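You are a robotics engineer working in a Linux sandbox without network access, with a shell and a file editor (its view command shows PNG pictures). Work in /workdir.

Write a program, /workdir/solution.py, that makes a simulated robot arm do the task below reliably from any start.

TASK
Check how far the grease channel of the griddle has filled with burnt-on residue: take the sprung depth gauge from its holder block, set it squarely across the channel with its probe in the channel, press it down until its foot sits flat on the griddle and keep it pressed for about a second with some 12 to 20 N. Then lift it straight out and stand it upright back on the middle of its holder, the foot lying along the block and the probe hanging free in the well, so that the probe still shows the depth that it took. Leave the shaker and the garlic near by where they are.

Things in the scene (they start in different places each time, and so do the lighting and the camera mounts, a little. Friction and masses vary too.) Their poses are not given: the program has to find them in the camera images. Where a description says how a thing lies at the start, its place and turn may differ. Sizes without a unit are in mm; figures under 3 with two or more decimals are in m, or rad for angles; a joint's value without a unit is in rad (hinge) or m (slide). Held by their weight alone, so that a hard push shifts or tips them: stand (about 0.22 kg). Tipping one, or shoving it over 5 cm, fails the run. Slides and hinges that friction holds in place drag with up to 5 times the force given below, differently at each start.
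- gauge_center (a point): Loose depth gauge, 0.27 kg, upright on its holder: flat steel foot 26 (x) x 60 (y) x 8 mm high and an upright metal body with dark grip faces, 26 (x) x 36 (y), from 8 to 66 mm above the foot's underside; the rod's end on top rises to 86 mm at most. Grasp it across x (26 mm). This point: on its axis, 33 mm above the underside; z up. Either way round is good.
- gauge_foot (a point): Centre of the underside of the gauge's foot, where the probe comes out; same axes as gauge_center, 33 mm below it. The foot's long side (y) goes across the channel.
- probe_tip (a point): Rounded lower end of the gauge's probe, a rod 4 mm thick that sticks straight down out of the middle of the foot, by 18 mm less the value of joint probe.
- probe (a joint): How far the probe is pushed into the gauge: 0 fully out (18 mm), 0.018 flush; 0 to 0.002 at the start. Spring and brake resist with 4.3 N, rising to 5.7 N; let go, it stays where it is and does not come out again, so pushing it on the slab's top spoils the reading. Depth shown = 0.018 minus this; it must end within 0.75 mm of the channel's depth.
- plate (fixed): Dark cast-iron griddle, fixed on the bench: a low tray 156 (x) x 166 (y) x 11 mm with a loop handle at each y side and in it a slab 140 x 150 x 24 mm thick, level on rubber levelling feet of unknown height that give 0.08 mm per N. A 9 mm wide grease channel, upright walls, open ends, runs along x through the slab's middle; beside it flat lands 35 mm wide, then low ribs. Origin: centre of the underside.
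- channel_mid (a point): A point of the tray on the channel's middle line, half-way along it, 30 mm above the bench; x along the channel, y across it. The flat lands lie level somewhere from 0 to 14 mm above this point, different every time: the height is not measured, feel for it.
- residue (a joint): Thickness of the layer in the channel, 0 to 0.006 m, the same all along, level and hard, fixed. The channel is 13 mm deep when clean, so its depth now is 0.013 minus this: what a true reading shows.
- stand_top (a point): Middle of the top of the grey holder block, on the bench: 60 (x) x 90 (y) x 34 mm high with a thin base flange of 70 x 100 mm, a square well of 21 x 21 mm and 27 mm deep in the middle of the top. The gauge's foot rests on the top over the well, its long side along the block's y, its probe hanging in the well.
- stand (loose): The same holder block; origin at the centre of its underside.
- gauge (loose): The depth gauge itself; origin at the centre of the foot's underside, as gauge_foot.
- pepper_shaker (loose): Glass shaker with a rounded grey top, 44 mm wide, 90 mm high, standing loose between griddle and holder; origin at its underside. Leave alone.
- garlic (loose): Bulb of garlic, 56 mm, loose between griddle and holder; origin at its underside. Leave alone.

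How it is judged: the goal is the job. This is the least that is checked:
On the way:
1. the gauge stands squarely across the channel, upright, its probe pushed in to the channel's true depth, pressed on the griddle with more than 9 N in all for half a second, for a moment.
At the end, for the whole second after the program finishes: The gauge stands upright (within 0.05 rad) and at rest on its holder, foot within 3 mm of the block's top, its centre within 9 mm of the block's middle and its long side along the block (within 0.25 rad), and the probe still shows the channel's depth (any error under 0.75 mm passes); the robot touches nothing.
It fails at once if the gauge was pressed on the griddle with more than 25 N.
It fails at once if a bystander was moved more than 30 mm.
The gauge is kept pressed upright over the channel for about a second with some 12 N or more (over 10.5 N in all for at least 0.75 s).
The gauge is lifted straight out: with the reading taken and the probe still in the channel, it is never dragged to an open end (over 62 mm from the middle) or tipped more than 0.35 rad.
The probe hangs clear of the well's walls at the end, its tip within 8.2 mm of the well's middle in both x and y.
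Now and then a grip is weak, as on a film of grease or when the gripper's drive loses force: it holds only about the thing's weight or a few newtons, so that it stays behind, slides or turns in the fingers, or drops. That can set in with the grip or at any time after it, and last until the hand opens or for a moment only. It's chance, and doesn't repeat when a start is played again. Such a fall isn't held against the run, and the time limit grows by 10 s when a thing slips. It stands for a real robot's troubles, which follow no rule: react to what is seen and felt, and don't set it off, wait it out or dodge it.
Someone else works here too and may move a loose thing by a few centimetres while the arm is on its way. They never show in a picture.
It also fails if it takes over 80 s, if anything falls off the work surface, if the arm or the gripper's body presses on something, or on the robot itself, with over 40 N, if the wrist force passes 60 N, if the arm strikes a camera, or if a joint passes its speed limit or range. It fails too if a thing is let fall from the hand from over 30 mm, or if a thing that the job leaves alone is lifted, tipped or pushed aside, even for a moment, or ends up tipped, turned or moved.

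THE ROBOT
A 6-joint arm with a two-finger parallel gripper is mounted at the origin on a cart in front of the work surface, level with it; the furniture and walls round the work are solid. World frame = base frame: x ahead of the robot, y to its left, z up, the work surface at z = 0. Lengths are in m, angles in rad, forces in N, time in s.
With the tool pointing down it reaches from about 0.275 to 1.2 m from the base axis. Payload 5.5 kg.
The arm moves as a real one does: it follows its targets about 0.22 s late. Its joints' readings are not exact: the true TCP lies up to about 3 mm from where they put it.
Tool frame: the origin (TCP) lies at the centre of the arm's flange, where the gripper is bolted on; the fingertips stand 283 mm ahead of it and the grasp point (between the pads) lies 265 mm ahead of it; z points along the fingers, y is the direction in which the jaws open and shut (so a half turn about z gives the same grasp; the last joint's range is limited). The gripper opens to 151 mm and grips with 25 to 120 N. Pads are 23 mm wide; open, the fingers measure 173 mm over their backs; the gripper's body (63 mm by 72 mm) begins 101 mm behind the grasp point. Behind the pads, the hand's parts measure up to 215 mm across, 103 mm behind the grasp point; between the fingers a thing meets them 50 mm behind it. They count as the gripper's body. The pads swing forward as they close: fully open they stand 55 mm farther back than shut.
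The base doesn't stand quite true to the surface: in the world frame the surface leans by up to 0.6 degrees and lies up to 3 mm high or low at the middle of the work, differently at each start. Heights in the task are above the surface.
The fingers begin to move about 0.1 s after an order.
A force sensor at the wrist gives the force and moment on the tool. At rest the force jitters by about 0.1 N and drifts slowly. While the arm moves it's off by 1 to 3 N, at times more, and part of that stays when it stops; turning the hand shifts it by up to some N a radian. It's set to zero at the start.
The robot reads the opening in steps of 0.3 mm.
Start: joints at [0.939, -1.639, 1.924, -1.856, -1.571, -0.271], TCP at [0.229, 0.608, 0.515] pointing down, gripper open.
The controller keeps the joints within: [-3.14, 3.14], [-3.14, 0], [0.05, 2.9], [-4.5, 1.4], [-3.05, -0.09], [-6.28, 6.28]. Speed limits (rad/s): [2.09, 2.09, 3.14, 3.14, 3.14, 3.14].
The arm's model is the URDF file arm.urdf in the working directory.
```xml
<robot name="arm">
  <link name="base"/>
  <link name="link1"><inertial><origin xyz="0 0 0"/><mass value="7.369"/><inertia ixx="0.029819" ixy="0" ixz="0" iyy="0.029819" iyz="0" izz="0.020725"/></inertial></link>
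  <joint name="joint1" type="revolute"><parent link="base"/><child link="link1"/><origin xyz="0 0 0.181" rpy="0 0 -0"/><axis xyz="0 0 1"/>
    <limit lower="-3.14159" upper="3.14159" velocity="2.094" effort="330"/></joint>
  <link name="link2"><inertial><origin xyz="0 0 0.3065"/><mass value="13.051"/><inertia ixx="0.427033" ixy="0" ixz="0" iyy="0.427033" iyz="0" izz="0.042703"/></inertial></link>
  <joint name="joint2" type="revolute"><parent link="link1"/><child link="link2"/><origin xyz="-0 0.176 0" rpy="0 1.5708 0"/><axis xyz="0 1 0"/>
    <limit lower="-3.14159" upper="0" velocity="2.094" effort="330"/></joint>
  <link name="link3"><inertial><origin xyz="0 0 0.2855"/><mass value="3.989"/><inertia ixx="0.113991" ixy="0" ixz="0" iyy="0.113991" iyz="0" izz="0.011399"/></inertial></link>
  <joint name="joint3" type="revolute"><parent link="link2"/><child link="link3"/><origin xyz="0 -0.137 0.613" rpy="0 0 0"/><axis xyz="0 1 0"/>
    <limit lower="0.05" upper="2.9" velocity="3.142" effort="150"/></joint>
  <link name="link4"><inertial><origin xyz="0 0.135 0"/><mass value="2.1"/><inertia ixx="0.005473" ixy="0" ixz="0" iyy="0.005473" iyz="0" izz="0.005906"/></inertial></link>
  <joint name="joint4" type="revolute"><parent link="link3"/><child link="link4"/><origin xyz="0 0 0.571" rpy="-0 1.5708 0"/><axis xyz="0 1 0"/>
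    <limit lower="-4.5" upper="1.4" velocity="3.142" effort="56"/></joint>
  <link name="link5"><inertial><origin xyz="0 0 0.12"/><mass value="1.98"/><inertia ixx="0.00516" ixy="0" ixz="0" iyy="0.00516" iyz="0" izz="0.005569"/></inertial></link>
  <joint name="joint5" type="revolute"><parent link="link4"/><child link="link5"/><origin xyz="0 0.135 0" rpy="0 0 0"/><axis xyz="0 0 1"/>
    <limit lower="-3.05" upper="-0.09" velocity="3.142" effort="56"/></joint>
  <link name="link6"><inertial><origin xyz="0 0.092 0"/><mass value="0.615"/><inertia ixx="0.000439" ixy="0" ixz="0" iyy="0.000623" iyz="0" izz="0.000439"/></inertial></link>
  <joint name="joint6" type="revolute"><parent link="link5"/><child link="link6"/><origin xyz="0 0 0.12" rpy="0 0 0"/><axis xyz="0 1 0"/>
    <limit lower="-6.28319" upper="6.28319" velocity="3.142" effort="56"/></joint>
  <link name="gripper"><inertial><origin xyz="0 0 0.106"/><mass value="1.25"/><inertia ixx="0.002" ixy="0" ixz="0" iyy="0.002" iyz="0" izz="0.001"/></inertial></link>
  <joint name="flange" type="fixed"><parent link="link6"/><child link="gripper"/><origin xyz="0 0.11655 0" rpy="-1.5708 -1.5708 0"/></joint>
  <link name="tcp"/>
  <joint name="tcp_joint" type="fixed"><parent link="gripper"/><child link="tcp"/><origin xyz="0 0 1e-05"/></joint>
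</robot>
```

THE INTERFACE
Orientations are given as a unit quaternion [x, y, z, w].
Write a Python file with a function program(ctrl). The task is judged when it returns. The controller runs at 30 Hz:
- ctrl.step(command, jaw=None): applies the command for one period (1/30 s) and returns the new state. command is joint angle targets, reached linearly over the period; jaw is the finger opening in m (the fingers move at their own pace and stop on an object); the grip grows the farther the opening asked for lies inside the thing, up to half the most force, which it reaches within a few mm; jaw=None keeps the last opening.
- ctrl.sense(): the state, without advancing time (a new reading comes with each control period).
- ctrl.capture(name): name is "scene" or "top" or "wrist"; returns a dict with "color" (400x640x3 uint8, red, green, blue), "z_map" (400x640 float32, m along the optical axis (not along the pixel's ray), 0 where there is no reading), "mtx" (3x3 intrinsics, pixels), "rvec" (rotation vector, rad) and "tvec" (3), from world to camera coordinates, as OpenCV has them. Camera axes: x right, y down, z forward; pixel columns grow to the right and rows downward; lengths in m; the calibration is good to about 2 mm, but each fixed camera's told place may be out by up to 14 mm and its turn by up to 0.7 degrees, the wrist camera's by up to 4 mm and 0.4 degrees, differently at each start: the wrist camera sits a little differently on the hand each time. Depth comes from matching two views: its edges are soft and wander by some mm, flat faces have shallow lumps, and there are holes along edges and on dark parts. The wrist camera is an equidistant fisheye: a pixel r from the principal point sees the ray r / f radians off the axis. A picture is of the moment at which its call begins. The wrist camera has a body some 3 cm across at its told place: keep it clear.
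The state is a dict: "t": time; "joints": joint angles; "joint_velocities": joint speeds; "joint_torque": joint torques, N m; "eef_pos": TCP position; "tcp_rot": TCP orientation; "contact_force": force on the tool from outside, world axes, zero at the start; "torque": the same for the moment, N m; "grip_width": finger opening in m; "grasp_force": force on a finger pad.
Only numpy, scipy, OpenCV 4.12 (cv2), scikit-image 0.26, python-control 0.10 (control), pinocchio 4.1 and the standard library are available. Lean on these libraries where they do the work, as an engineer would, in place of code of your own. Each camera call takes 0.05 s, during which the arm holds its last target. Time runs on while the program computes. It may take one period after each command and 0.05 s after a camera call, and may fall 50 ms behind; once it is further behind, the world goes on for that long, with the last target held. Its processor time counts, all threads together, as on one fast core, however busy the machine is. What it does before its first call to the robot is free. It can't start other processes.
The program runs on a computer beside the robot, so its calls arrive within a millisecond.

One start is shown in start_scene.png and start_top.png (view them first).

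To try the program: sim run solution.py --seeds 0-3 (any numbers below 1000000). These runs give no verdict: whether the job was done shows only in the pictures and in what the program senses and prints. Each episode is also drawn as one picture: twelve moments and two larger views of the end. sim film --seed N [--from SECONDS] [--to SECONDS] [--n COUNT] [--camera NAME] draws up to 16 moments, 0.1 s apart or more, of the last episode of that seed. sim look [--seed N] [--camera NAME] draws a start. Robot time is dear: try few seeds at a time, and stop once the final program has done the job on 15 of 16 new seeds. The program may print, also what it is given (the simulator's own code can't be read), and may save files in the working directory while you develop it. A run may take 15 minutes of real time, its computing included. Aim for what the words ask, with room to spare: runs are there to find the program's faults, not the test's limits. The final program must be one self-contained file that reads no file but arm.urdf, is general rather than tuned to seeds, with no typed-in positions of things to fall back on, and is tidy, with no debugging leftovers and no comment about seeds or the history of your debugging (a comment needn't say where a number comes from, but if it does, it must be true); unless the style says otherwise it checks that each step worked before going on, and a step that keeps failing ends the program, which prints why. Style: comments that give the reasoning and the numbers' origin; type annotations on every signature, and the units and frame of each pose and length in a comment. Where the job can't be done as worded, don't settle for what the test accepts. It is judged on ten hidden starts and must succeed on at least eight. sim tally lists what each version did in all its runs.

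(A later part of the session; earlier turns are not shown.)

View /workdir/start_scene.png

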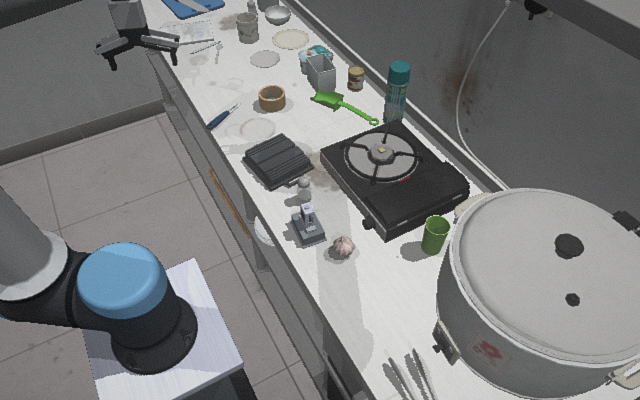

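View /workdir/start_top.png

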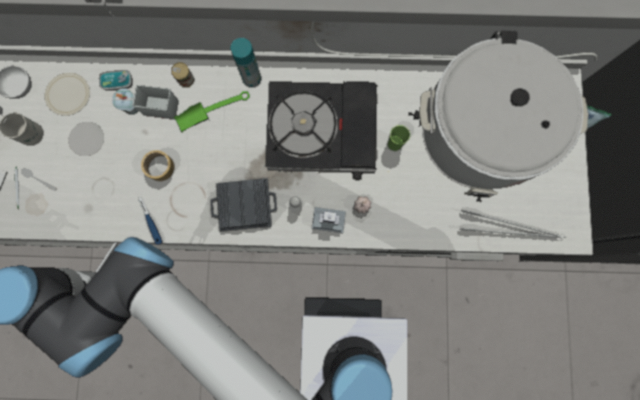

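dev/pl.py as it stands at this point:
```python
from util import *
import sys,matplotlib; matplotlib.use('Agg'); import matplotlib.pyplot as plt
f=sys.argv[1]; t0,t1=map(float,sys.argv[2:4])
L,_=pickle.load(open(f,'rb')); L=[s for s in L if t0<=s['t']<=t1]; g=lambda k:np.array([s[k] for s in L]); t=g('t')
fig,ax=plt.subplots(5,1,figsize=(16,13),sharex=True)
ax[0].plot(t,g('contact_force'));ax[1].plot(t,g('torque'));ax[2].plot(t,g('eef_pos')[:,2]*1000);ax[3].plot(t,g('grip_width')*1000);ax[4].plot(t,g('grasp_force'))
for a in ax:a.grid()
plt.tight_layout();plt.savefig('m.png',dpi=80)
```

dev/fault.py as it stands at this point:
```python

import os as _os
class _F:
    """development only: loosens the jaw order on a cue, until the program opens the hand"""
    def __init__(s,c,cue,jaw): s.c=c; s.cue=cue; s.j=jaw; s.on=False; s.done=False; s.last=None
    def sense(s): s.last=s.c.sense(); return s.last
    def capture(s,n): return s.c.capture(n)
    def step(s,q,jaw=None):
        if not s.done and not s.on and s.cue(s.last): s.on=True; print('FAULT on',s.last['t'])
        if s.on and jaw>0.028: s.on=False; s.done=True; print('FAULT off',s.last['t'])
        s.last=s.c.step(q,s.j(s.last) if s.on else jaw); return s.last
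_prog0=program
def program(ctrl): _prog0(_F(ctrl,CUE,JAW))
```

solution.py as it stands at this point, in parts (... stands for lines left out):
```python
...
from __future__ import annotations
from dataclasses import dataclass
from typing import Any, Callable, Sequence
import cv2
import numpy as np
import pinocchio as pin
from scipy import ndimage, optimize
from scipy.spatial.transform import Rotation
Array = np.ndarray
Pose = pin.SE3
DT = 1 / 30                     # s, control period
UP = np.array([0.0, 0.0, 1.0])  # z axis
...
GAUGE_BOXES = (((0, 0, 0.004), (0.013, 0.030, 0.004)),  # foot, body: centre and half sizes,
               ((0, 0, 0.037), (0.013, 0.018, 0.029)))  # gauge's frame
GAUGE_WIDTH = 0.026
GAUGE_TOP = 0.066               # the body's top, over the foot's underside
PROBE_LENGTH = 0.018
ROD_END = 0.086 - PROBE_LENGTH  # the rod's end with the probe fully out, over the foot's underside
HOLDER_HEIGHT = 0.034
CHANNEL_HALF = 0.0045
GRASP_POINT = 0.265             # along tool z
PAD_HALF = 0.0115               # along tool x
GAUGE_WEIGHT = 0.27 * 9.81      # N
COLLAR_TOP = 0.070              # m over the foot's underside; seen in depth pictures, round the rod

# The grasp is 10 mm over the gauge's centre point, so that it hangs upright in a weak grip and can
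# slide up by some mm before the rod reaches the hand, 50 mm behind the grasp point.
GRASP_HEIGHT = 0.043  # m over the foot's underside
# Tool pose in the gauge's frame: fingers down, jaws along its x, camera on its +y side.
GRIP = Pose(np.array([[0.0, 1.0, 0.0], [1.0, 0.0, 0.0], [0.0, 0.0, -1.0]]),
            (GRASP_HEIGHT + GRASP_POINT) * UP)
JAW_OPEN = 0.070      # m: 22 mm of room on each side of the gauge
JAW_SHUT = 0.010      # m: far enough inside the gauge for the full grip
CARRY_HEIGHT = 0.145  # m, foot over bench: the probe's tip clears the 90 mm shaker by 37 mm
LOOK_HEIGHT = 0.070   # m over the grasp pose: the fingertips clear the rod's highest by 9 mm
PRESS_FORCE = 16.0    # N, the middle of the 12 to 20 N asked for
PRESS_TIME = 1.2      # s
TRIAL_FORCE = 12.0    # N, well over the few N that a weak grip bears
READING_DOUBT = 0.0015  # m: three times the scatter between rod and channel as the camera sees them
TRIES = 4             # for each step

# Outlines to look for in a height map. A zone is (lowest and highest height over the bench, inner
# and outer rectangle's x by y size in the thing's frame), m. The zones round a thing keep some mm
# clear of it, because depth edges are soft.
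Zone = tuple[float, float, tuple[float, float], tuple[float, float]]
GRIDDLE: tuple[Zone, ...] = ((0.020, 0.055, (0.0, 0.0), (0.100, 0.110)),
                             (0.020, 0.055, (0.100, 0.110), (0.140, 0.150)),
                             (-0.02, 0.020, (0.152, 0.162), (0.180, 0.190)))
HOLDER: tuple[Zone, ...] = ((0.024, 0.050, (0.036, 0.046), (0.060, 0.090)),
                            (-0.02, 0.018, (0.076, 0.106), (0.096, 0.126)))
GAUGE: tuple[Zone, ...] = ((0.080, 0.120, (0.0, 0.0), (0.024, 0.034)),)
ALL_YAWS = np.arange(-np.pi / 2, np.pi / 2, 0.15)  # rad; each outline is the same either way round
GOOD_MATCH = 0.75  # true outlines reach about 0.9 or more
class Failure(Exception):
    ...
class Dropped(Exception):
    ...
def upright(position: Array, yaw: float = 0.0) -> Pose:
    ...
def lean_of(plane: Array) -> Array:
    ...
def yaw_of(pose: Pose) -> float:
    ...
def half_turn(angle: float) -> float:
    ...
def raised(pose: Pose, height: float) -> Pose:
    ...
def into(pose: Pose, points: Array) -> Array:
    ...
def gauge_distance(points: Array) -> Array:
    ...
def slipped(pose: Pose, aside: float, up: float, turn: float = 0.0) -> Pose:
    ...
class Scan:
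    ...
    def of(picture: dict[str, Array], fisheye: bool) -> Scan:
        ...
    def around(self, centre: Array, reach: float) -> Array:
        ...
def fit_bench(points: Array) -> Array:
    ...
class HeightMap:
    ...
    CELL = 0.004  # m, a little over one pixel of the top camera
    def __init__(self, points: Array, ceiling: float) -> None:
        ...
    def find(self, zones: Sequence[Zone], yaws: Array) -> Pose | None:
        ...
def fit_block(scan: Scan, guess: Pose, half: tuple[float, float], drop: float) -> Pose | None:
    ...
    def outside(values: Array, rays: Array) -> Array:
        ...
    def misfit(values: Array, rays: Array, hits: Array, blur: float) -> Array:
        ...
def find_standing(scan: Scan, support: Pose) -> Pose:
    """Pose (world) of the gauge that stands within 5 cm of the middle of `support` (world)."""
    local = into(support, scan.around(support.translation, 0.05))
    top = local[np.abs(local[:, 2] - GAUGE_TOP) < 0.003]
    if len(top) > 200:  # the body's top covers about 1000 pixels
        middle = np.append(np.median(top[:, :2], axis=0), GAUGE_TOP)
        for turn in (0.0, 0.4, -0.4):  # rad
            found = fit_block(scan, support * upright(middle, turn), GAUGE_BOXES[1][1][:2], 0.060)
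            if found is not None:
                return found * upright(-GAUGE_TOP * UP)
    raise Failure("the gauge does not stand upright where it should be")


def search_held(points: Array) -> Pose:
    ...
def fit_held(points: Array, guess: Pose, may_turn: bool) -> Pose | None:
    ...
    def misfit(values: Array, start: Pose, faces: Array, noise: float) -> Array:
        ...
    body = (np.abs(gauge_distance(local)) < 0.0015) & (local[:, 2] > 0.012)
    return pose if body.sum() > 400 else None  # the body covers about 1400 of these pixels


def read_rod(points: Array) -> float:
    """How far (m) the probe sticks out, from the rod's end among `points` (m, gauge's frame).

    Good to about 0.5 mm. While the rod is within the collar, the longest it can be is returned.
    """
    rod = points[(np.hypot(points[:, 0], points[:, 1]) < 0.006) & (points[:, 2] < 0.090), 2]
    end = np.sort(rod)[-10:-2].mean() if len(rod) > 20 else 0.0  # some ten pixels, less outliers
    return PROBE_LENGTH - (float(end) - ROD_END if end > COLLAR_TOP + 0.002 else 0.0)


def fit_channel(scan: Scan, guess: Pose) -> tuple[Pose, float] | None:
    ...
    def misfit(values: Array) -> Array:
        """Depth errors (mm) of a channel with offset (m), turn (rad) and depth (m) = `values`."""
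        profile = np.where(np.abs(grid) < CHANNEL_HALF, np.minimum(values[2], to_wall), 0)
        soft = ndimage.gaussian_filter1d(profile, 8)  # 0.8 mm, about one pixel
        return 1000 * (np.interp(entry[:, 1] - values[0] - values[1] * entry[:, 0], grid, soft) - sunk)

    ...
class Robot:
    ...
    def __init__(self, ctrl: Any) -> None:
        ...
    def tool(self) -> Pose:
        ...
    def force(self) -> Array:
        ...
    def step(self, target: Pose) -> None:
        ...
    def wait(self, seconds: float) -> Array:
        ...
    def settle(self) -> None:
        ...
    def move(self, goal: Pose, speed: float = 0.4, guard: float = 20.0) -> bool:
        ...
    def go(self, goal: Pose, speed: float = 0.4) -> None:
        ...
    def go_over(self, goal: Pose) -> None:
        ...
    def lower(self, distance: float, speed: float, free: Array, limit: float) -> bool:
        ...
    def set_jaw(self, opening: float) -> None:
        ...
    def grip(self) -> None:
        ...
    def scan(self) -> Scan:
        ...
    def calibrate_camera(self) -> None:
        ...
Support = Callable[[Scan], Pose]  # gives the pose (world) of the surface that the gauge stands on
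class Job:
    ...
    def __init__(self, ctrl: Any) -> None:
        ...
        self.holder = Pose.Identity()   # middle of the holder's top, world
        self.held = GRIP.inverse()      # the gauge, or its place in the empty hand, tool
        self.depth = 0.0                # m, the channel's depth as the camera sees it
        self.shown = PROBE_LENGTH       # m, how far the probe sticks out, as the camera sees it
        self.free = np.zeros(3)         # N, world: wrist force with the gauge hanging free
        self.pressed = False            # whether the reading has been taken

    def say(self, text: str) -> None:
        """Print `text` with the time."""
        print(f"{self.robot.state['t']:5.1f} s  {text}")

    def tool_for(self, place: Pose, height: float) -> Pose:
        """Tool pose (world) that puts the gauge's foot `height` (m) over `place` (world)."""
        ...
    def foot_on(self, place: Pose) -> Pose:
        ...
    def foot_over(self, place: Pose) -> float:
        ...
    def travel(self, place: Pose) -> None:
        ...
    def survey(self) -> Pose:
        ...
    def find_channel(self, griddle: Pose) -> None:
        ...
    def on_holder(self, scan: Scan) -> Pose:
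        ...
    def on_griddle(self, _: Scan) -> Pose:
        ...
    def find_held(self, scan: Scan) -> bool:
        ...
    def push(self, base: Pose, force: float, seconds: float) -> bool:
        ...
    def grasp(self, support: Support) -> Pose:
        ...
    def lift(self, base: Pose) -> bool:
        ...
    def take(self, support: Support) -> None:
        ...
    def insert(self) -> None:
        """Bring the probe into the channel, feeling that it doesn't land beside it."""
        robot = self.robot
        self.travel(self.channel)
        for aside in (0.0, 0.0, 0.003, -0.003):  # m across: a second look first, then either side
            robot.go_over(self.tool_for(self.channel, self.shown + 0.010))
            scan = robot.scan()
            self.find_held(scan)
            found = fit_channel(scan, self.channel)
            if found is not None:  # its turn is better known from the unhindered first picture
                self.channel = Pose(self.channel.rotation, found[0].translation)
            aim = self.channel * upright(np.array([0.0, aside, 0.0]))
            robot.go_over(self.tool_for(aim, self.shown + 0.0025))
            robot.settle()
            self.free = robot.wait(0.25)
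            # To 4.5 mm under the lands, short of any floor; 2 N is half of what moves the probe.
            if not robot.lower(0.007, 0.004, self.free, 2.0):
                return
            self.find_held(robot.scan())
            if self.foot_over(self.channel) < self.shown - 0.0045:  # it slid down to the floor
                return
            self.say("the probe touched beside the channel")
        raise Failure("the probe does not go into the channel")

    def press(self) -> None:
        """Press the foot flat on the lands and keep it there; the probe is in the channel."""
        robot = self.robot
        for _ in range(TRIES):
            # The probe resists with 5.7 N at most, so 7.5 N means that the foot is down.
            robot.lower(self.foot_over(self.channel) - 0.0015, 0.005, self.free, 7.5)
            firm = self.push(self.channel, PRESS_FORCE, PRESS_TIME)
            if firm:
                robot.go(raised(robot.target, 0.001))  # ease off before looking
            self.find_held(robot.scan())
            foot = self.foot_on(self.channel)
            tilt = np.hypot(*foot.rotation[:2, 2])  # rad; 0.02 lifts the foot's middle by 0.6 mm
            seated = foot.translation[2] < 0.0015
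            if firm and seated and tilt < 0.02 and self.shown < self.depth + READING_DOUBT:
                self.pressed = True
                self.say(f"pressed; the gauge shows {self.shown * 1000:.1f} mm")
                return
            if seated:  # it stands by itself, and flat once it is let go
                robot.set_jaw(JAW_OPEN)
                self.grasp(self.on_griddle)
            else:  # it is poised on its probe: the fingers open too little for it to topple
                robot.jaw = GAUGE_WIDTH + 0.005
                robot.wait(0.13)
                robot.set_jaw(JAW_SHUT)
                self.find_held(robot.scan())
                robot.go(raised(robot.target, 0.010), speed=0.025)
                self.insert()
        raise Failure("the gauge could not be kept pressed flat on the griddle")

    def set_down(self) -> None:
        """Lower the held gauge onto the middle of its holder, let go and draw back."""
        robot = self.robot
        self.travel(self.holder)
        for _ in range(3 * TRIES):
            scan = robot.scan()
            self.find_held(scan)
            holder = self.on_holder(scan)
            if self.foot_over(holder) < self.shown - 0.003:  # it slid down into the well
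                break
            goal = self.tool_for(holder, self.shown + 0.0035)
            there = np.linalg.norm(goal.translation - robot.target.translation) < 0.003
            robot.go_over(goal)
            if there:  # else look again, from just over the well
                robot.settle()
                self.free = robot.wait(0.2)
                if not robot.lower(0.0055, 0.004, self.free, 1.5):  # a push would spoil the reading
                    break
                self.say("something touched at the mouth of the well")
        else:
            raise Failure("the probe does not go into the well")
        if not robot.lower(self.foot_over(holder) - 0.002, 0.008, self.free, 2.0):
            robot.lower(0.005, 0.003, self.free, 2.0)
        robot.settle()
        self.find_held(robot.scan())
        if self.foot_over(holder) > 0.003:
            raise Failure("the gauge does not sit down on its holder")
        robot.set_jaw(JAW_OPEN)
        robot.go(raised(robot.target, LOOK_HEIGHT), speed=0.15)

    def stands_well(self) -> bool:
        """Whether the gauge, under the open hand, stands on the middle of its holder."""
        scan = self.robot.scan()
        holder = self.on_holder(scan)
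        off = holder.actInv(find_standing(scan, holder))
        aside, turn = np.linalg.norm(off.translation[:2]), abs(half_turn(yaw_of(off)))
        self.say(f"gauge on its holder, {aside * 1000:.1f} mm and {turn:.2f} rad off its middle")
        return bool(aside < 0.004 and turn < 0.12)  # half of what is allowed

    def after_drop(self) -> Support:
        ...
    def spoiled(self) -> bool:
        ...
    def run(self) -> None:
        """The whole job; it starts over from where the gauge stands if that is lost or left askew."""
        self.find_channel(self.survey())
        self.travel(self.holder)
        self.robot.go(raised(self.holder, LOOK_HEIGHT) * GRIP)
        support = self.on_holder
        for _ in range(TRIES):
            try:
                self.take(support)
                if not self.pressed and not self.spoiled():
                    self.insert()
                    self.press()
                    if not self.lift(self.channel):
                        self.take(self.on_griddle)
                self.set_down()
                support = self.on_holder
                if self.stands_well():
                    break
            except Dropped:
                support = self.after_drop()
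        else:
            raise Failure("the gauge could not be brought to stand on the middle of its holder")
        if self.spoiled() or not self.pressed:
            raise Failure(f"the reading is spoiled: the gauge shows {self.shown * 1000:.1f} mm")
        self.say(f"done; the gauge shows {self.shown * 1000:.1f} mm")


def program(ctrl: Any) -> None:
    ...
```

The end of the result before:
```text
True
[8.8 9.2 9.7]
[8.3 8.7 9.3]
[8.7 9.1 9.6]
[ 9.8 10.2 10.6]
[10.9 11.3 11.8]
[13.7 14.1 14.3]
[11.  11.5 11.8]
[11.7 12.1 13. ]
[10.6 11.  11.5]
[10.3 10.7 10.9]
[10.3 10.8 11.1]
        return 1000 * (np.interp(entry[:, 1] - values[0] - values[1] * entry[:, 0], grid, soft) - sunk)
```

```bash
cd /workdir; python - <<'E'
s=open('solution.py').read()
def rep(a,b,n=1):
    global s
    assert s.count(a)==n,(a,s.count(a)); s=s.replace(a,b)
rep('''    Good to about 0.5 mm. While the rod is within the collar, the longest it can be is returned.
''','''    Good to about 0.5 mm, up to READABLE; at any longer reach it gives about 15 mm.
''')
rep('''    end = np.sort(rod)[-10:-2].mean() if len(rod) > 20 else 0.0  # some ten pixels, less outliers
    return PROBE_LENGTH - (float(end) - ROD_END if end > COLLAR_TOP + 0.002 else 0.0)
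''','''    end = np.sort(rod)[-10:-2].mean() if len(rod) > 20 else ROD_END  # ten pixels, less outliers
    return PROBE_LENGTH - (float(end) - ROD_END)
''')
rep("COLLAR_TOP = 0.070              # m over the foot's underside; seen in depth pictures, round the rod\n",
"\n# The depth pictures show a collar round the rod's end, 70 mm over the foot's underside. The rod\n# stands clear of it and of its noise when the probe sticks out less than this, m.\nREADABLE = 0.0138\n")
rep('''        return 1000 * (np.interp(entry[:, 1] - values[0] - values[1] * entry[:, 0], grid, soft) - sunk)''',
'''        across = entry[:, 1] - values[0] - values[1] * entry[:, 0]
        return 1000 * (np.interp(across, grid, soft) - sunk)''')
rep('''    def say(self''','''    @property
    def probe(self) -> float:
        """How far (m) the probe sticks out; in doubt, the most that it can."""
        return self.shown if self.pressed or self.shown < READABLE else PROBE_LENGTH

    def say(self''')
for a in ("self.shown + 0.010","self.shown + 0.0025","self.shown - 0.0045","self.shown - 0.003:","self.shown + 0.0035"):
    rep(a,a.replace('shown','probe'))
rep('''        off = holder.actInv(find_standing(scan, holder))
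''','''        gauge = find_standing(scan, holder)
        self.shown = read_rod(into(gauge, scan.points))
        off = holder.actInv(gauge)
''')
rep('''                support = self.on_holder
                if self.stands_well():
                    break
            except Dropped:
                support = self.after_drop()
        else:
            raise Failure("the gauge could not be brought to stand on the middle of its holder")
        if self.spoiled() or not self.pressed:
''','''                support = self.on_holder
            except Dropped:
                support = self.after_drop()
            if (self.pressed or self.spoiled()) and support == self.on_holder and self.stands_well():
                break
        else:
            raise Failure("the gauge could not be brought to stand on the middle of its holder")
        if self.spoiled() or not self.pressed:
''')
rep("self.foot_over(self.channel) - 0.0015, 0.005","self.foot_over(self.channel) - 0.002, 0.005")
open('solution.py','w').write(s)
E
cat > dev/fault.py <<'E'

class _F:
    """development only: loosens the jaw order on a cue, until the program opens the hand"""
    def __init__(s,c,faults): s.c=c; s.f=list(faults); s.on=None; s.last=None
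    def sense(s): s.last=s.c.sense(); return s.last
    def capture(s,n): return s.c.capture(n)
    def step(s,q,jaw=None):
        if s.on is None and s.f and s.last['grasp_force']>40 and s.f[0][0](JOB[0],s.last):
            s.on=s.f.pop(0)[1]; s.j=0.0259 if s.on>0 else 0.027; s.t0=s.last['t']; print('FAULT on',round(s.last['t'],1),s.on)
        if s.on is not None and (jaw>0.028 or (s.on==0 and s.last['t']>s.t0+.45)): print('FAULT off',round(s.last['t'],1),s.last['grasp_force']); s.on=None
        if s.on is not None:
            if s.on>0 and s.last['t']>s.t0+.3: s.j+=float(np.clip(1e-5*(s.last['grasp_force']-s.on),-2e-5,2e-5))
            jaw=s.j
        s.last=s.c.step(q,jaw); return s.last
JOB=[]
_init=Job.__init__
def _i(self,c): _init(self,c); JOB.append(self)
Job.__init__=_i
def near(j,p): return np.linalg.norm((j.robot.tool*j.held).translation[:2]-p.translation[:2])<.01
_prog0=program
def program(ctrl): _prog0(_F(ctrl,FAULTS))
E
mk(){ (cat solution.py dev/fault.py; cat; cat dev/wrap.py) > dev/$1.py; }
mk fA <<'E'
FAULTS=[(lambda j,s: near(j,j.channel) and j.foot_over(j.channel)<.007 and not j.pressed,0.6),(lambda j,s: j.pressed,0.5)]
E
mk fB <<'E'
FAULTS=[(lambda j,s: near(j,j.holder) and j.foot_over(j.holder)>.03,0),(lambda j,s: near(j,j.channel) and j.foot_over(j.channel)<.022 and not j.pressed,0)]
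E
mk fC <<'E'
FAULTS=[]
_tr=Job.travel; _n=[0]
def _t2(self,place):
    if place is self.holder:
        _n[0]+=1; self.holder=upright(np.array([[.03,.025,0],[.02,.04,0]])[(_n[0]-1)%2])*self.holder; place=self.holder
    _tr(self,place)
Job.travel=_t2
_fc=fit_channel; _m=[0]
def fit_channel(scan,guess):
    r=_fc(scan,guess); _m[0]+=1
    return (r[0]*upright(np.array([0,.005,0])),r[1]) if _m[0]==2 else r
E
for x in A:10 B:11 C:12; do sim run dev/f${x%:*}.py --seeds ${x#*:} & done; wait
```

```text
seed 11: ran (17.5 s, 1.22 s of it while the program computed)
  peaks (forces smoothed over 0.04 s; joint_speed as a share of its limit): {'wrist_N': 9.22, 'joint_speed': 0.38}
  printed:
      3.3 s  channel found; it looks 7.3 mm deep
     12.7 s  gauge taken
    FAULT on 13.3 0
    FAULT off 13.8 0.0
     14.0 s  the gauge is out of the hand
     16.1 s  gave up: the gauge does not stand upright where it should be
    data/run_1799220220194.pkl
seed 11 drawn, picture: /workdir/pics/film_20_11.png
1 run
seed 12: ran (46.88 s, 1.53 s of it while the program computed)
  peaks (forces smoothed over 0.04 s; joint_speed as a share of its limit): {'wrist_N': 13.62, 'joint_speed': 0.35}
  printed:
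      3.3 s  channel found; it looks 11.5 mm deep
     13.7 s  gauge taken
     19.1 s  the gauge is 4.1 mm and -0.01 rad off its place in the hand
     21.8 s  the probe touched beside the channel
     32.2 s  pressed; the gauge shows 11.7 mm
     45.4 s  gauge on its holder, 0.8 mm and 0.00 rad off its middle
     45.4 s  done; the gauge shows 12.4 mm
    data/run_1799220240284.pkl
seed 12 drawn, picture: /workdir/pics/film_22_12.png
1 run
seed 10: ran (53.53 s, 1.57 s of it while the program computed)
  peaks (forces smoothed over 0.04 s; joint_speed as a share of its limit): {'wrist_N': 13.15, 'joint_speed': 0.42}
  printed:
      3.4 s  channel found; it looks 12.0 mm deep
     12.7 s  gauge taken
    FAULT on 21.5 0.6
     24.4 s  the grip gives at 4.3 N
     24.6 s  the gauge is 4.7 mm and 0.00 rad off its place in the hand
    FAULT off 24.6 0.6153828883543611
     35.5 s  pressed; the gauge shows 12.0 mm
    FAULT on 35.5 0.5
     36.4 s  the gauge is 4.5 mm and 0.01 rad off its place in the hand
    FAULT off 36.6 0.6108483485877514
     40.7 s  gauge taken
     52.0 s  gauge on its holder, 0.8 mm and 0.01 rad off its middle
     52.0 s  done; the gauge shows 12.9 mm
    data/run_1799220250193.pkl
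seed 10 drawn, picture: /workdir/pics/film_21_10.png
1 run
```

```bash
cd /workdir; sim film --seed 11 --from 13.2 --to 16 --n 8 --camera wrist; python dev/pl.py data/run_1799220250193.pkl 19 42
```

View /workdir/pics/film_20_11.png

View /workdir/m.png

```text
picture: /workdir/pics/part_1_11.png
```

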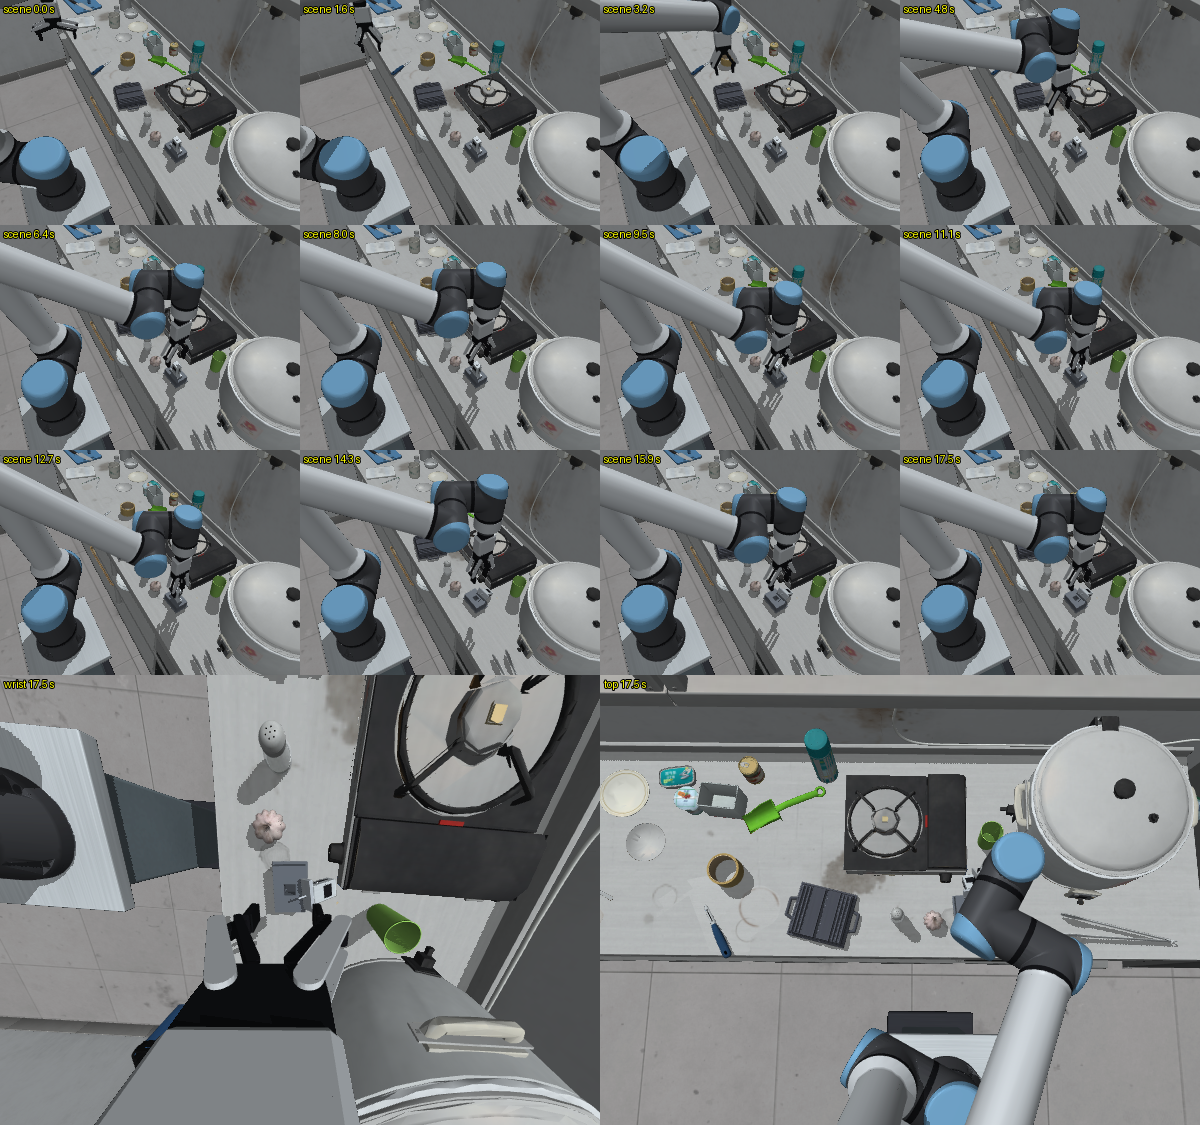

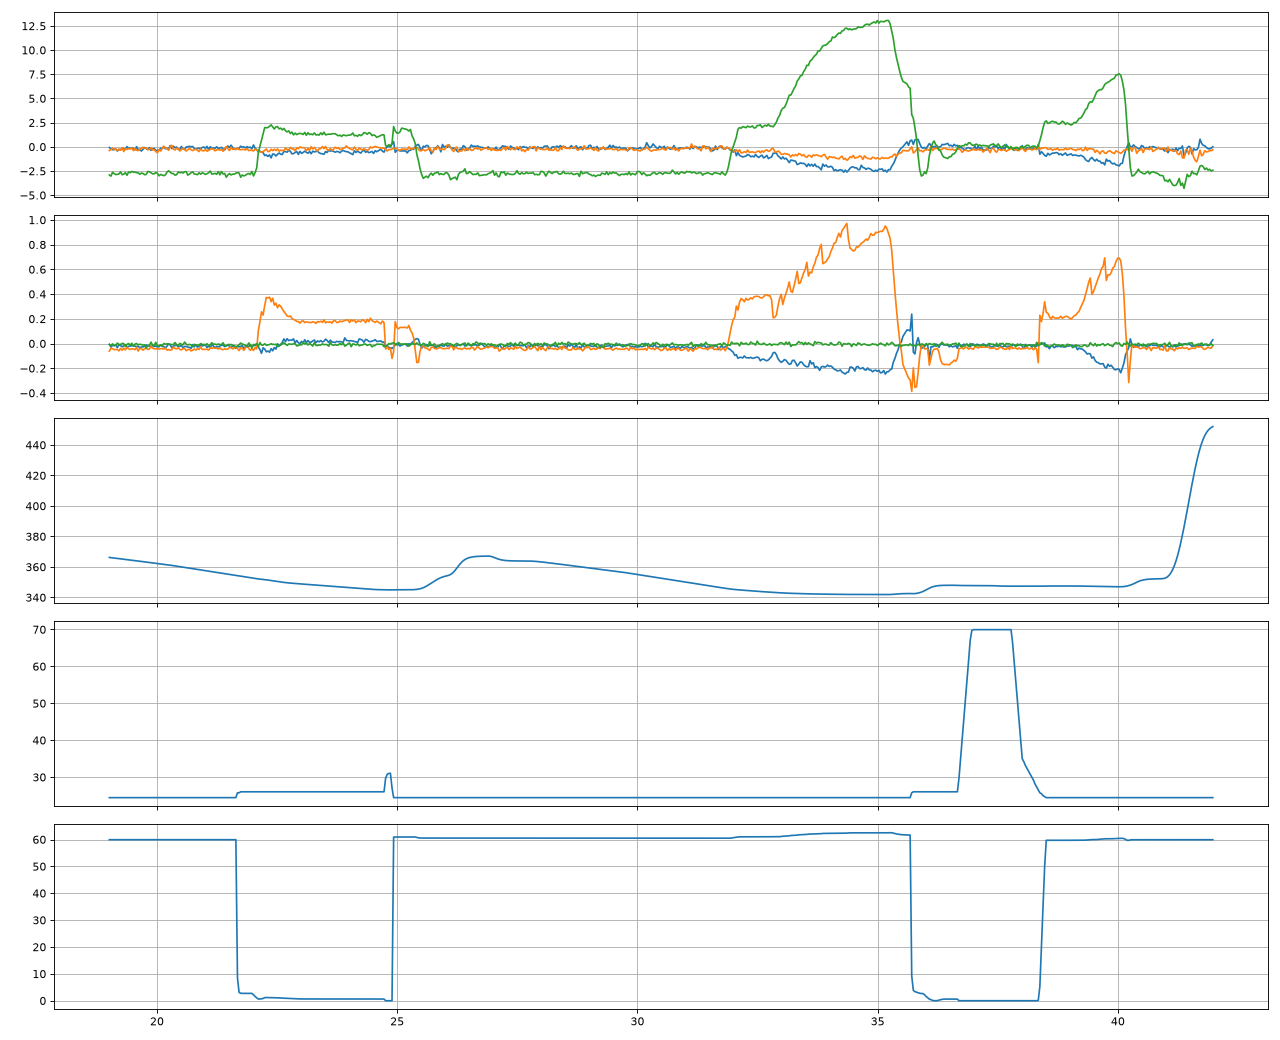

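```bash
cd /workdir; python - <<'E'
s=open('solution.py').read()
a="        self.shown = read_rod(into(gauge, scan.points))\n"
assert a in s
s=s.replace(a,"        # From this far the thin rod looks up to 1 mm low, so only a shorter reading is news.\n        self.shown = min(self.shown, read_rod(into(gauge, scan.points)))\n")
open('solution.py','w').write(s)
E
mk(){ (cat solution.py dev/fault.py; cat; cat dev/wrap.py) > dev/$1.py; }
mk fB <<'E'
FAULTS=[(lambda j,s: near(j,j.channel) and j.foot_over(j.channel)<.022 and not j.pressed,0),(lambda j,s: j.pressed and near(j,j.holder) and j.foot_over(j.holder)<.02,0)]
E
mk fD <<'E'
FAULTS=[(lambda j,s: near(j,j.holder),1.0),(lambda j,s: near(j,j.channel) and j.foot_over(j.channel)<.007 and not j.pressed,2.0),(lambda j,s: j.pressed and near(j,j.holder) and j.foot_over(j.holder)<.012,0.6)]
E
for x in B:13 D:14; do sim run dev/f${x%:*}.py --seeds ${x#*:} & done; wait
```

```text
seed 13: ran (36.13 s, 1.51 s of it while the program computed)
  peaks (forces smoothed over 0.04 s; joint_speed as a share of its limit): {'wrist_N': 14.18, 'joint_speed': 0.38}
  printed:
      3.1 s  channel found; it looks 7.3 mm deep
     12.9 s  gauge taken
    FAULT on 18.3 0
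    FAULT off 18.8 0.0
     19.0 s  the gauge is 21.4 mm and 0.00 rad off its place in the hand
     19.8 s  the grip gives at 2.2 N
     20.0 s  the gauge is 2.0 mm and 0.01 rad off its place in the hand
     25.7 s  pressed; the gauge shows 7.5 mm
    FAULT on 31.6 0
     32.1 s  the gauge is 11.5 mm and 0.01 rad off its place in the hand
    FAULT off 32.1 0.0
     34.6 s  gauge on its holder, 3.5 mm and 0.00 rad off its middle
     34.6 s  done; the gauge shows 8.0 mm
    data/run_1799220331537.pkl
seed 14: ran (46.27 s, 1.75 s of it while the program computed)
  peaks (forces smoothed over 0.04 s; joint_speed as a share of its limit): {'wrist_N': 14.09, 'joint_speed': 0.36}
  printed:
      3.0 s  channel found; it looks 9.9 mm deep
    FAULT on 10.7 1.0
     13.1 s  the grip gives at 4.3 N
    FAULT off 13.1 1.0054534301161766
     17.0 s  gauge taken
    FAULT on 25.9 2.0
     29.3 s  the grip gives at 6.5 N
     29.5 s  the gauge is 3.2 mm and 0.01 rad off its place in the hand
    FAULT off 29.5 2.057909443974495
     34.3 s  pressed; the gauge shows 9.6 mm
    FAULT on 41.6 0.6
     42.2 s  something touched at the mouth of the well
     42.3 s  the gauge is 9.5 mm and 0.01 rad off its place in the hand
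    FAULT off 42.7 0.45737770618870854
     44.8 s  gauge on its holder, 0.6 mm and 0.01 rad off its middle
     44.8 s  done; the gauge shows 9.3 mm
    data/run_1799220332431.pkl
seed 14 drawn, picture: /workdir/pics/film_24_14.png
1 run
seed 13 drawn, picture: /workdir/pics/film_23_13.png
1 run
```

```bash
cd /workdir; python - <<'E'
s=open('solution.py').read()
def rep(a,b):
    global s
    assert s.count(a)==1,a; s=s.replace(a,b)
rep("JAW_OPEN = 0.070      # m: 22 mm of room on each side of the gauge","JAW_OPEN = 0.056      # m: 15 mm of room on each side of the gauge, and hardly wider than the holder")
rep("READING_DOUBT = 0.0015  # m: three times the scatter between rod and channel as the camera sees them","READING_DOUBT = 0.0015  # m: the camera reads rod and channel alike to about a third of this")
rep("the body's top covers about 1000 pixels","the body's top covers 1000 pixels or so")
open('solution.py','w').write(s)
E
sim run solution.py --seeds 100-103
```

```text
seed 100: ran (39.42 s, 1.53 s of it while the program computed)
  peaks (forces smoothed over 0.04 s; joint_speed as a share of its limit): {'wrist_N': 13.63, 'joint_speed': 0.37}
  printed:
      3.4 s  channel found; it looks 9.3 mm deep
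     12.9 s  gauge taken
     26.0 s  pressed; the gauge shows 9.4 mm
     38.0 s  gauge on its holder, 1.4 mm and 0.01 rad off its middle
     38.0 s  done; the gauge shows 9.5 mm
seed 101: ran (37.13 s, 1.37 s of it while the program computed)
  peaks (forces smoothed over 0.04 s; joint_speed as a share of its limit): {'wrist_N': 13.21, 'joint_speed': 0.37}
  printed:
      3.3 s  channel found; it looks 7.3 mm deep
     11.1 s  gauge taken
     24.3 s  pressed; the gauge shows 7.3 mm
     35.7 s  gauge on its holder, 1.7 mm and 0.00 rad off its middle
     35.7 s  done; the gauge shows 7.2 mm
seed 102: ran (39.64 s, 1.52 s of it while the program computed)
  peaks (forces smoothed over 0.04 s; joint_speed as a share of its limit): {'wrist_N': 13.73, 'joint_speed': 0.37}
  printed:
      3.3 s  channel found; it looks 10.1 mm deep
     13.2 s  gauge taken
     26.1 s  pressed; the gauge shows 9.7 mm
     38.2 s  gauge on its holder, 1.1 mm and 0.02 rad off its middle
     38.2 s  done; the gauge shows 9.7 mm
seed 103: ran (40.91 s, 1.49 s of it while the program computed)
  peaks (forces smoothed over 0.04 s; joint_speed as a share of its limit): {'wrist_N': 13.67, 'joint_speed': 0.39}
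  printed:
      3.2 s  channel found; it looks 12.4 mm deep
     13.2 s  gauge taken
     26.9 s  pressed; the gauge shows 12.3 mm
     39.5 s  gauge on its holder, 1.5 mm and 0.00 rad off its middle
     39.5 s  done; the gauge shows 12.4 mm
seed 100 drawn, picture: /workdir/pics/film_28_100.png
seed 101 drawn, picture: /workdir/pics/film_28_101.png
seed 102 drawn, picture: /workdir/pics/film_28_102.png
seed 103 drawn, picture: /workdir/pics/film_28_103.png
4 run
```

View /workdir/pics/film_28_103.png

```bash
cd /workdir; sim run solution.py --seeds 104-109
```

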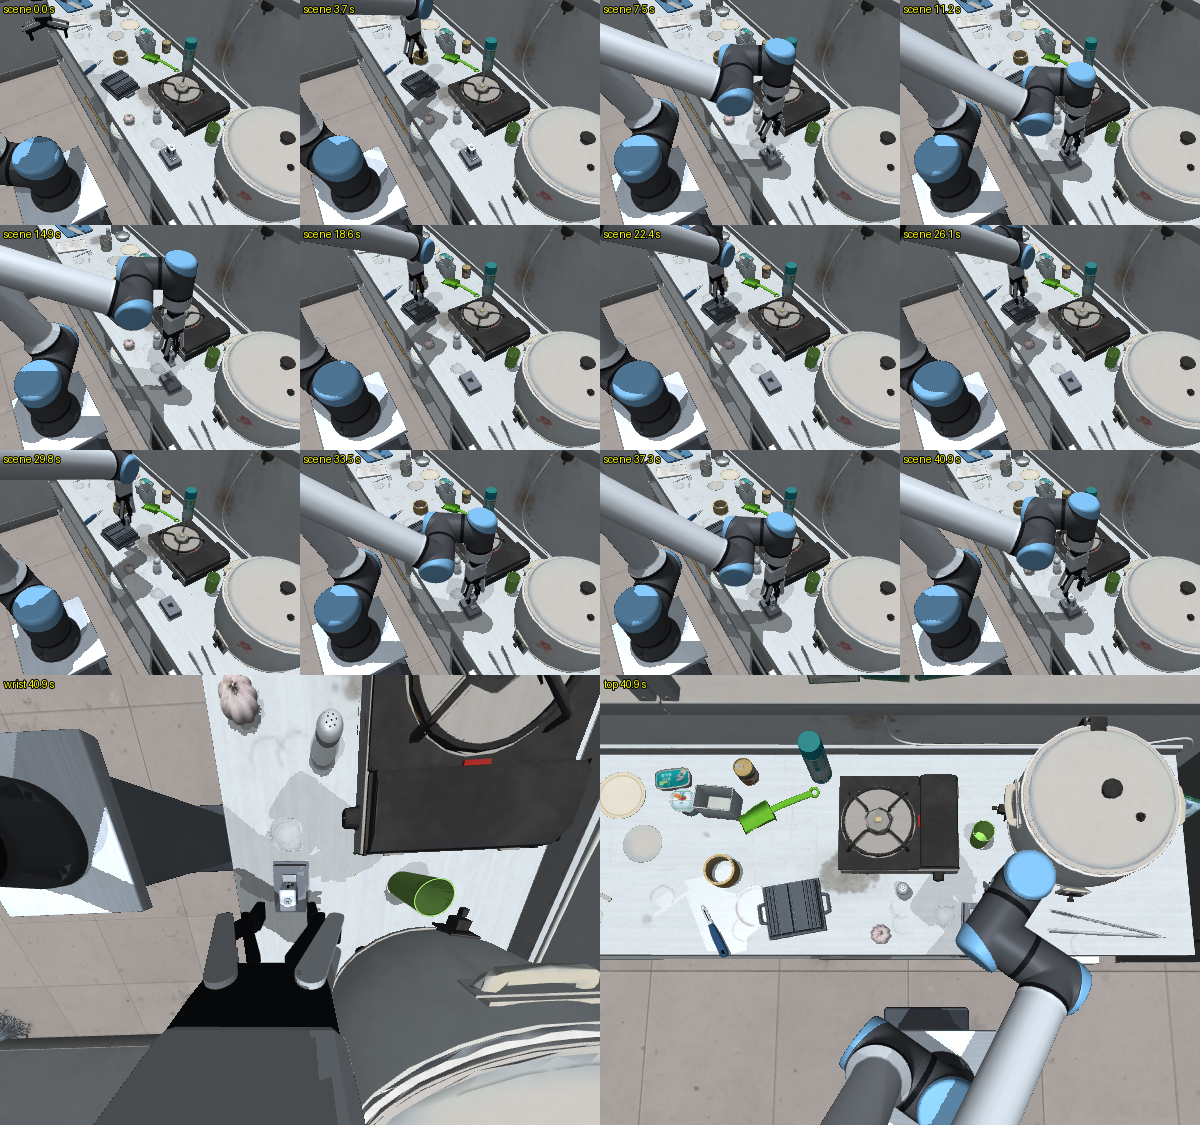

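```text
seed 104: ran (40.22 s, 1.47 s of it while the program computed)
  peaks (forces smoothed over 0.04 s; joint_speed as a share of its limit): {'wrist_N': 12.56, 'joint_speed': 0.39}
  printed:
      3.2 s  channel found; it looks 8.4 mm deep
     12.9 s  gauge taken
     26.7 s  pressed; the gauge shows 8.5 mm
     38.8 s  gauge on its holder, 2.1 mm and 0.02 rad off its middle
     38.8 s  done; the gauge shows 8.5 mm
seed 105: ran (39.56 s, 1.48 s of it while the program computed)
  peaks (forces smoothed over 0.04 s; joint_speed as a share of its limit): {'wrist_N': 13.51, 'joint_speed': 0.41}
  printed:
      3.2 s  channel found; it looks 11.7 mm deep
     12.8 s  gauge taken
     26.1 s  pressed; the gauge shows 11.6 mm
     38.1 s  gauge on its holder, 0.9 mm and 0.01 rad off its middle
     38.1 s  done; the gauge shows 11.7 mm
seed 106: ran (38.02 s, 1.35 s of it while the program computed)
  peaks (forces smoothed over 0.04 s; joint_speed as a share of its limit): {'wrist_N': 13.72, 'joint_speed': 0.41}
  printed:
      3.3 s  channel found; it looks 12.3 mm deep
     11.3 s  gauge taken
     24.7 s  pressed; the gauge shows 12.1 mm
     36.6 s  gauge on its holder, 1.6 mm and 0.00 rad off its middle
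     36.6 s  done; the gauge shows 11.8 mm
seed 107: ran (40.44 s, 1.46 s of it while the program computed)
  peaks (forces smoothed over 0.04 s; joint_speed as a share of its limit): {'wrist_N': 13.18, 'joint_speed': 0.41}
  printed:
      3.2 s  channel found; it looks 12.4 mm deep
     12.9 s  gauge taken
     26.6 s  pressed; the gauge shows 12.1 mm
     39.0 s  gauge on its holder, 1.0 mm and 0.01 rad off its middle
     39.0 s  done; the gauge shows 12.1 mm
seed 108: ran (40.06 s, 1.48 s of it while the program computed)
  peaks (forces smoothed over 0.04 s; joint_speed as a share of its limit): {'wrist_N': 13.87, 'joint_speed': 0.41}
  printed:
      3.2 s  channel found; it looks 12.3 mm deep
     12.7 s  gauge taken
     26.3 s  pressed; the gauge shows 12.3 mm
     38.6 s  gauge on its holder, 1.7 mm and 0.00 rad off its middle
     38.6 s  done; the gauge shows 12.5 mm
seed 109: ran (39.78 s, 1.49 s of it while the program computed)
  peaks (forces smoothed over 0.04 s; joint_speed as a share of its limit): {'wrist_N': 12.57, 'joint_speed': 0.39}
  printed:
      3.2 s  channel found; it looks 11.8 mm deep
     12.6 s  gauge taken
     26.2 s  pressed; the gauge shows 12.0 mm
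     38.3 s  gauge on its holder, 1.0 mm and 0.01 rad off its middle
     38.3 s  done; the gauge shows 11.9 mm
seed 104 drawn, picture: /workdir/pics/film_34_104.png
seed 105 drawn, picture: /workdir/pics/film_34_105.png
seed 106 drawn, picture: /workdir/pics/film_34_106.png
seed 107 drawn, picture: /workdir/pics/film_34_107.png
seed 108 drawn, picture: /workdir/pics/film_34_108.png
seed 109 drawn, picture: /workdir/pics/film_34_109.png
6 run
```

```bash
cd /workdir; sim run solution.py --seeds 110-115; sim tally
```

```text
seed 110: ran (41.36 s, 1.41 s of it while the program computed)
  peaks (forces smoothed over 0.04 s; joint_speed as a share of its limit): {'wrist_N': 13.41, 'joint_speed': 0.39}
  printed:
      3.2 s  channel found; it looks 7.7 mm deep
     13.6 s  gauge taken
     27.8 s  pressed; the gauge shows 7.8 mm
     39.9 s  gauge on its holder, 0.9 mm and 0.04 rad off its middle
     39.9 s  done; the gauge shows 7.9 mm
seed 111: ran (43.33 s, 1.57 s of it while the program computed)
  peaks (forces smoothed over 0.04 s; joint_speed as a share of its limit): {'wrist_N': 12.99, 'joint_speed': 0.33}
  printed:
      3.3 s  channel found; it looks 12.2 mm deep
     13.3 s  the grip gives at 4.8 N
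     16.8 s  gauge taken
     30.0 s  pressed; the gauge shows 12.0 mm
     41.9 s  gauge on its holder, 1.0 mm and 0.00 rad off its middle
     41.9 s  done; the gauge shows 12.4 mm
seed 112: ran (39.44 s, 1.43 s of it while the program computed)
  peaks (forces smoothed over 0.04 s; joint_speed as a share of its limit): {'wrist_N': 13.93, 'joint_speed': 0.39}
  printed:
      3.2 s  channel found; it looks 9.8 mm deep
     12.9 s  gauge taken
     25.8 s  pressed; the gauge shows 9.8 mm
     38.0 s  gauge on its holder, 1.1 mm and 0.02 rad off its middle
     38.0 s  done; the gauge shows 9.9 mm
seed 113: ran (40.89 s, 1.41 s of it while the program computed)
  peaks (forces smoothed over 0.04 s; joint_speed as a share of its limit): {'wrist_N': 13.6, 'joint_speed': 0.39}
  printed:
      3.3 s  channel found; it looks 6.9 mm deep
     13.3 s  gauge taken
     27.4 s  pressed; the gauge shows 7.1 mm
     39.4 s  gauge on its holder, 0.8 mm and 0.00 rad off its middle
     39.4 s  done; the gauge shows 7.0 mm
seed 114: ran (41.38 s, 1.39 s of it while the program computed)
  peaks (forces smoothed over 0.04 s; joint_speed as a share of its limit): {'wrist_N': 14.14, 'joint_speed': 0.44}
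  printed:
      3.2 s  channel found; it looks 9.1 mm deep
     13.4 s  gauge taken
     27.3 s  pressed; the gauge shows 9.1 mm
     39.9 s  gauge on its holder, 0.7 mm and 0.00 rad off its middle
     39.9 s  done; the gauge shows 8.7 mm
seed 115: ran (41.23 s, 1.48 s of it while the program computed)
  peaks (forces smoothed over 0.04 s; joint_speed as a share of its limit): {'wrist_N': 13.3, 'joint_speed': 0.4}
  printed:
      3.2 s  channel found; it looks 12.0 mm deep
     13.2 s  gauge taken
     26.7 s  pressed; the gauge shows 12.4 mm
     39.8 s  gauge on its holder, 1.4 mm and 0.02 rad off its middle
     39.8 s  done; the gauge shows 12.6 mm
seed 110 drawn, picture: /workdir/pics/film_40_110.png
seed 111 drawn, picture: /workdir/pics/film_40_111.png
seed 112 drawn, picture: /workdir/pics/film_40_112.png
seed 113 drawn, picture: /workdir/pics/film_40_113.png
seed 114 drawn, picture: /workdir/pics/film_40_114.png
seed 115 drawn, picture: /workdir/pics/film_40_115.png
6 run
versions 1-2: 5 runs
version 3, dev/run.py: 2 runs, on seeds 0-1; peak wrist force 0 N, highest fall 0 mm, largest shift of a thing to be left alone 0 mm
version 4, dev/run.py: 1 runs, on seeds 0; peak wrist force 11 N, highest fall 0 mm, largest shift of a thing to be left alone 0 mm
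version 5, dev/run.py: 3 runs, on seeds 0-2; peak wrist force 14 N, highest fall 0 mm, largest shift of a thing to be left alone 0 mm
version 6, dev/run.py: 6 runs, on seeds 3-8; peak wrist force 14 N, highest fall 0 mm, largest shift of a thing to be left alone 0 mm
version 7, dev/run_reset.py: 1 runs, on seeds 7; peak wrist force 14 N, highest fall 0 mm, largest shift of a thing to be left alone 0 mm
version 8, dev/run_f.py: 1 runs, on seeds 8; peak wrist force 9 N, highest fall 96 mm, largest shift of a thing to be left alone 0 mm
version 9, dev/fB.py: 1 runs, on seeds 11; peak wrist force 9 N, highest fall 27 mm, largest shift of a thing to be left alone 0 mm
version 10, dev/fC.py: 1 runs, on seeds 12; peak wrist force 14 N, highest fall 0 mm, largest shift of a thing to be left alone 0 mm
version 11, dev/fA.py: 1 runs, on seeds 10; peak wrist force 13 N, highest fall 0 mm, largest shift of a thing to be left alone 0 mm
version 12, dev/fB.py: 1 runs, on seeds 13; peak wrist force 14 N, highest fall 4 mm, largest shift of a thing to be left alone 0 mm
version 13, dev/fD.py: 1 runs, on seeds 14; peak wrist force 14 N, highest fall 0 mm, largest shift of a thing to be left alone 0 mm
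version 14, solution.py as it stands: 16 runs, on seeds 100-115; peak wrist force 14 N, highest fall 0 mm, largest shift of a thing to be left alone 0 mm
```

```bash
cd /workdir; python -c "
import cv2,numpy as np
t=[]
for s in range(100,116):
    import glob; im=cv2.imread(glob.glob(f'pics/film_*_{s}.png')[0]); c=im[830:960,230:350]; c=cv2.resize(c,None,fx=2,fy=2); cv2.putText(c,str(s),(4,20),0,.7,(0,0,255),2); t.append(c)
cv2.imwrite('m.png',np.vstack([np.hstack(t[i:i+4]) for i in range(0,16,4)]))"; grep -n -i "seed\|debug\|pickle\|open(" solution.py; grep -n "print(" solution.py
```

View /workdir/m.png

```text
544:        print(f"{self.robot.state['t']:5.1f} s  {text}")
```

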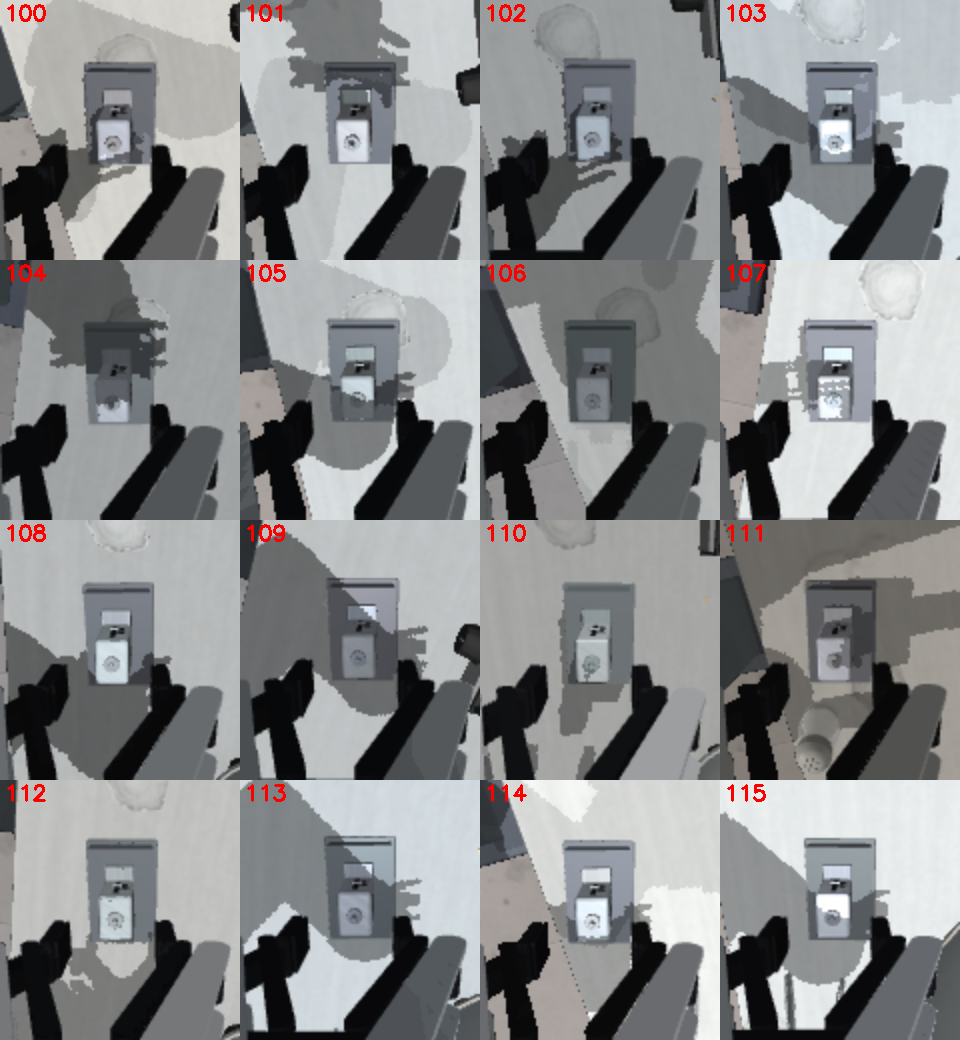

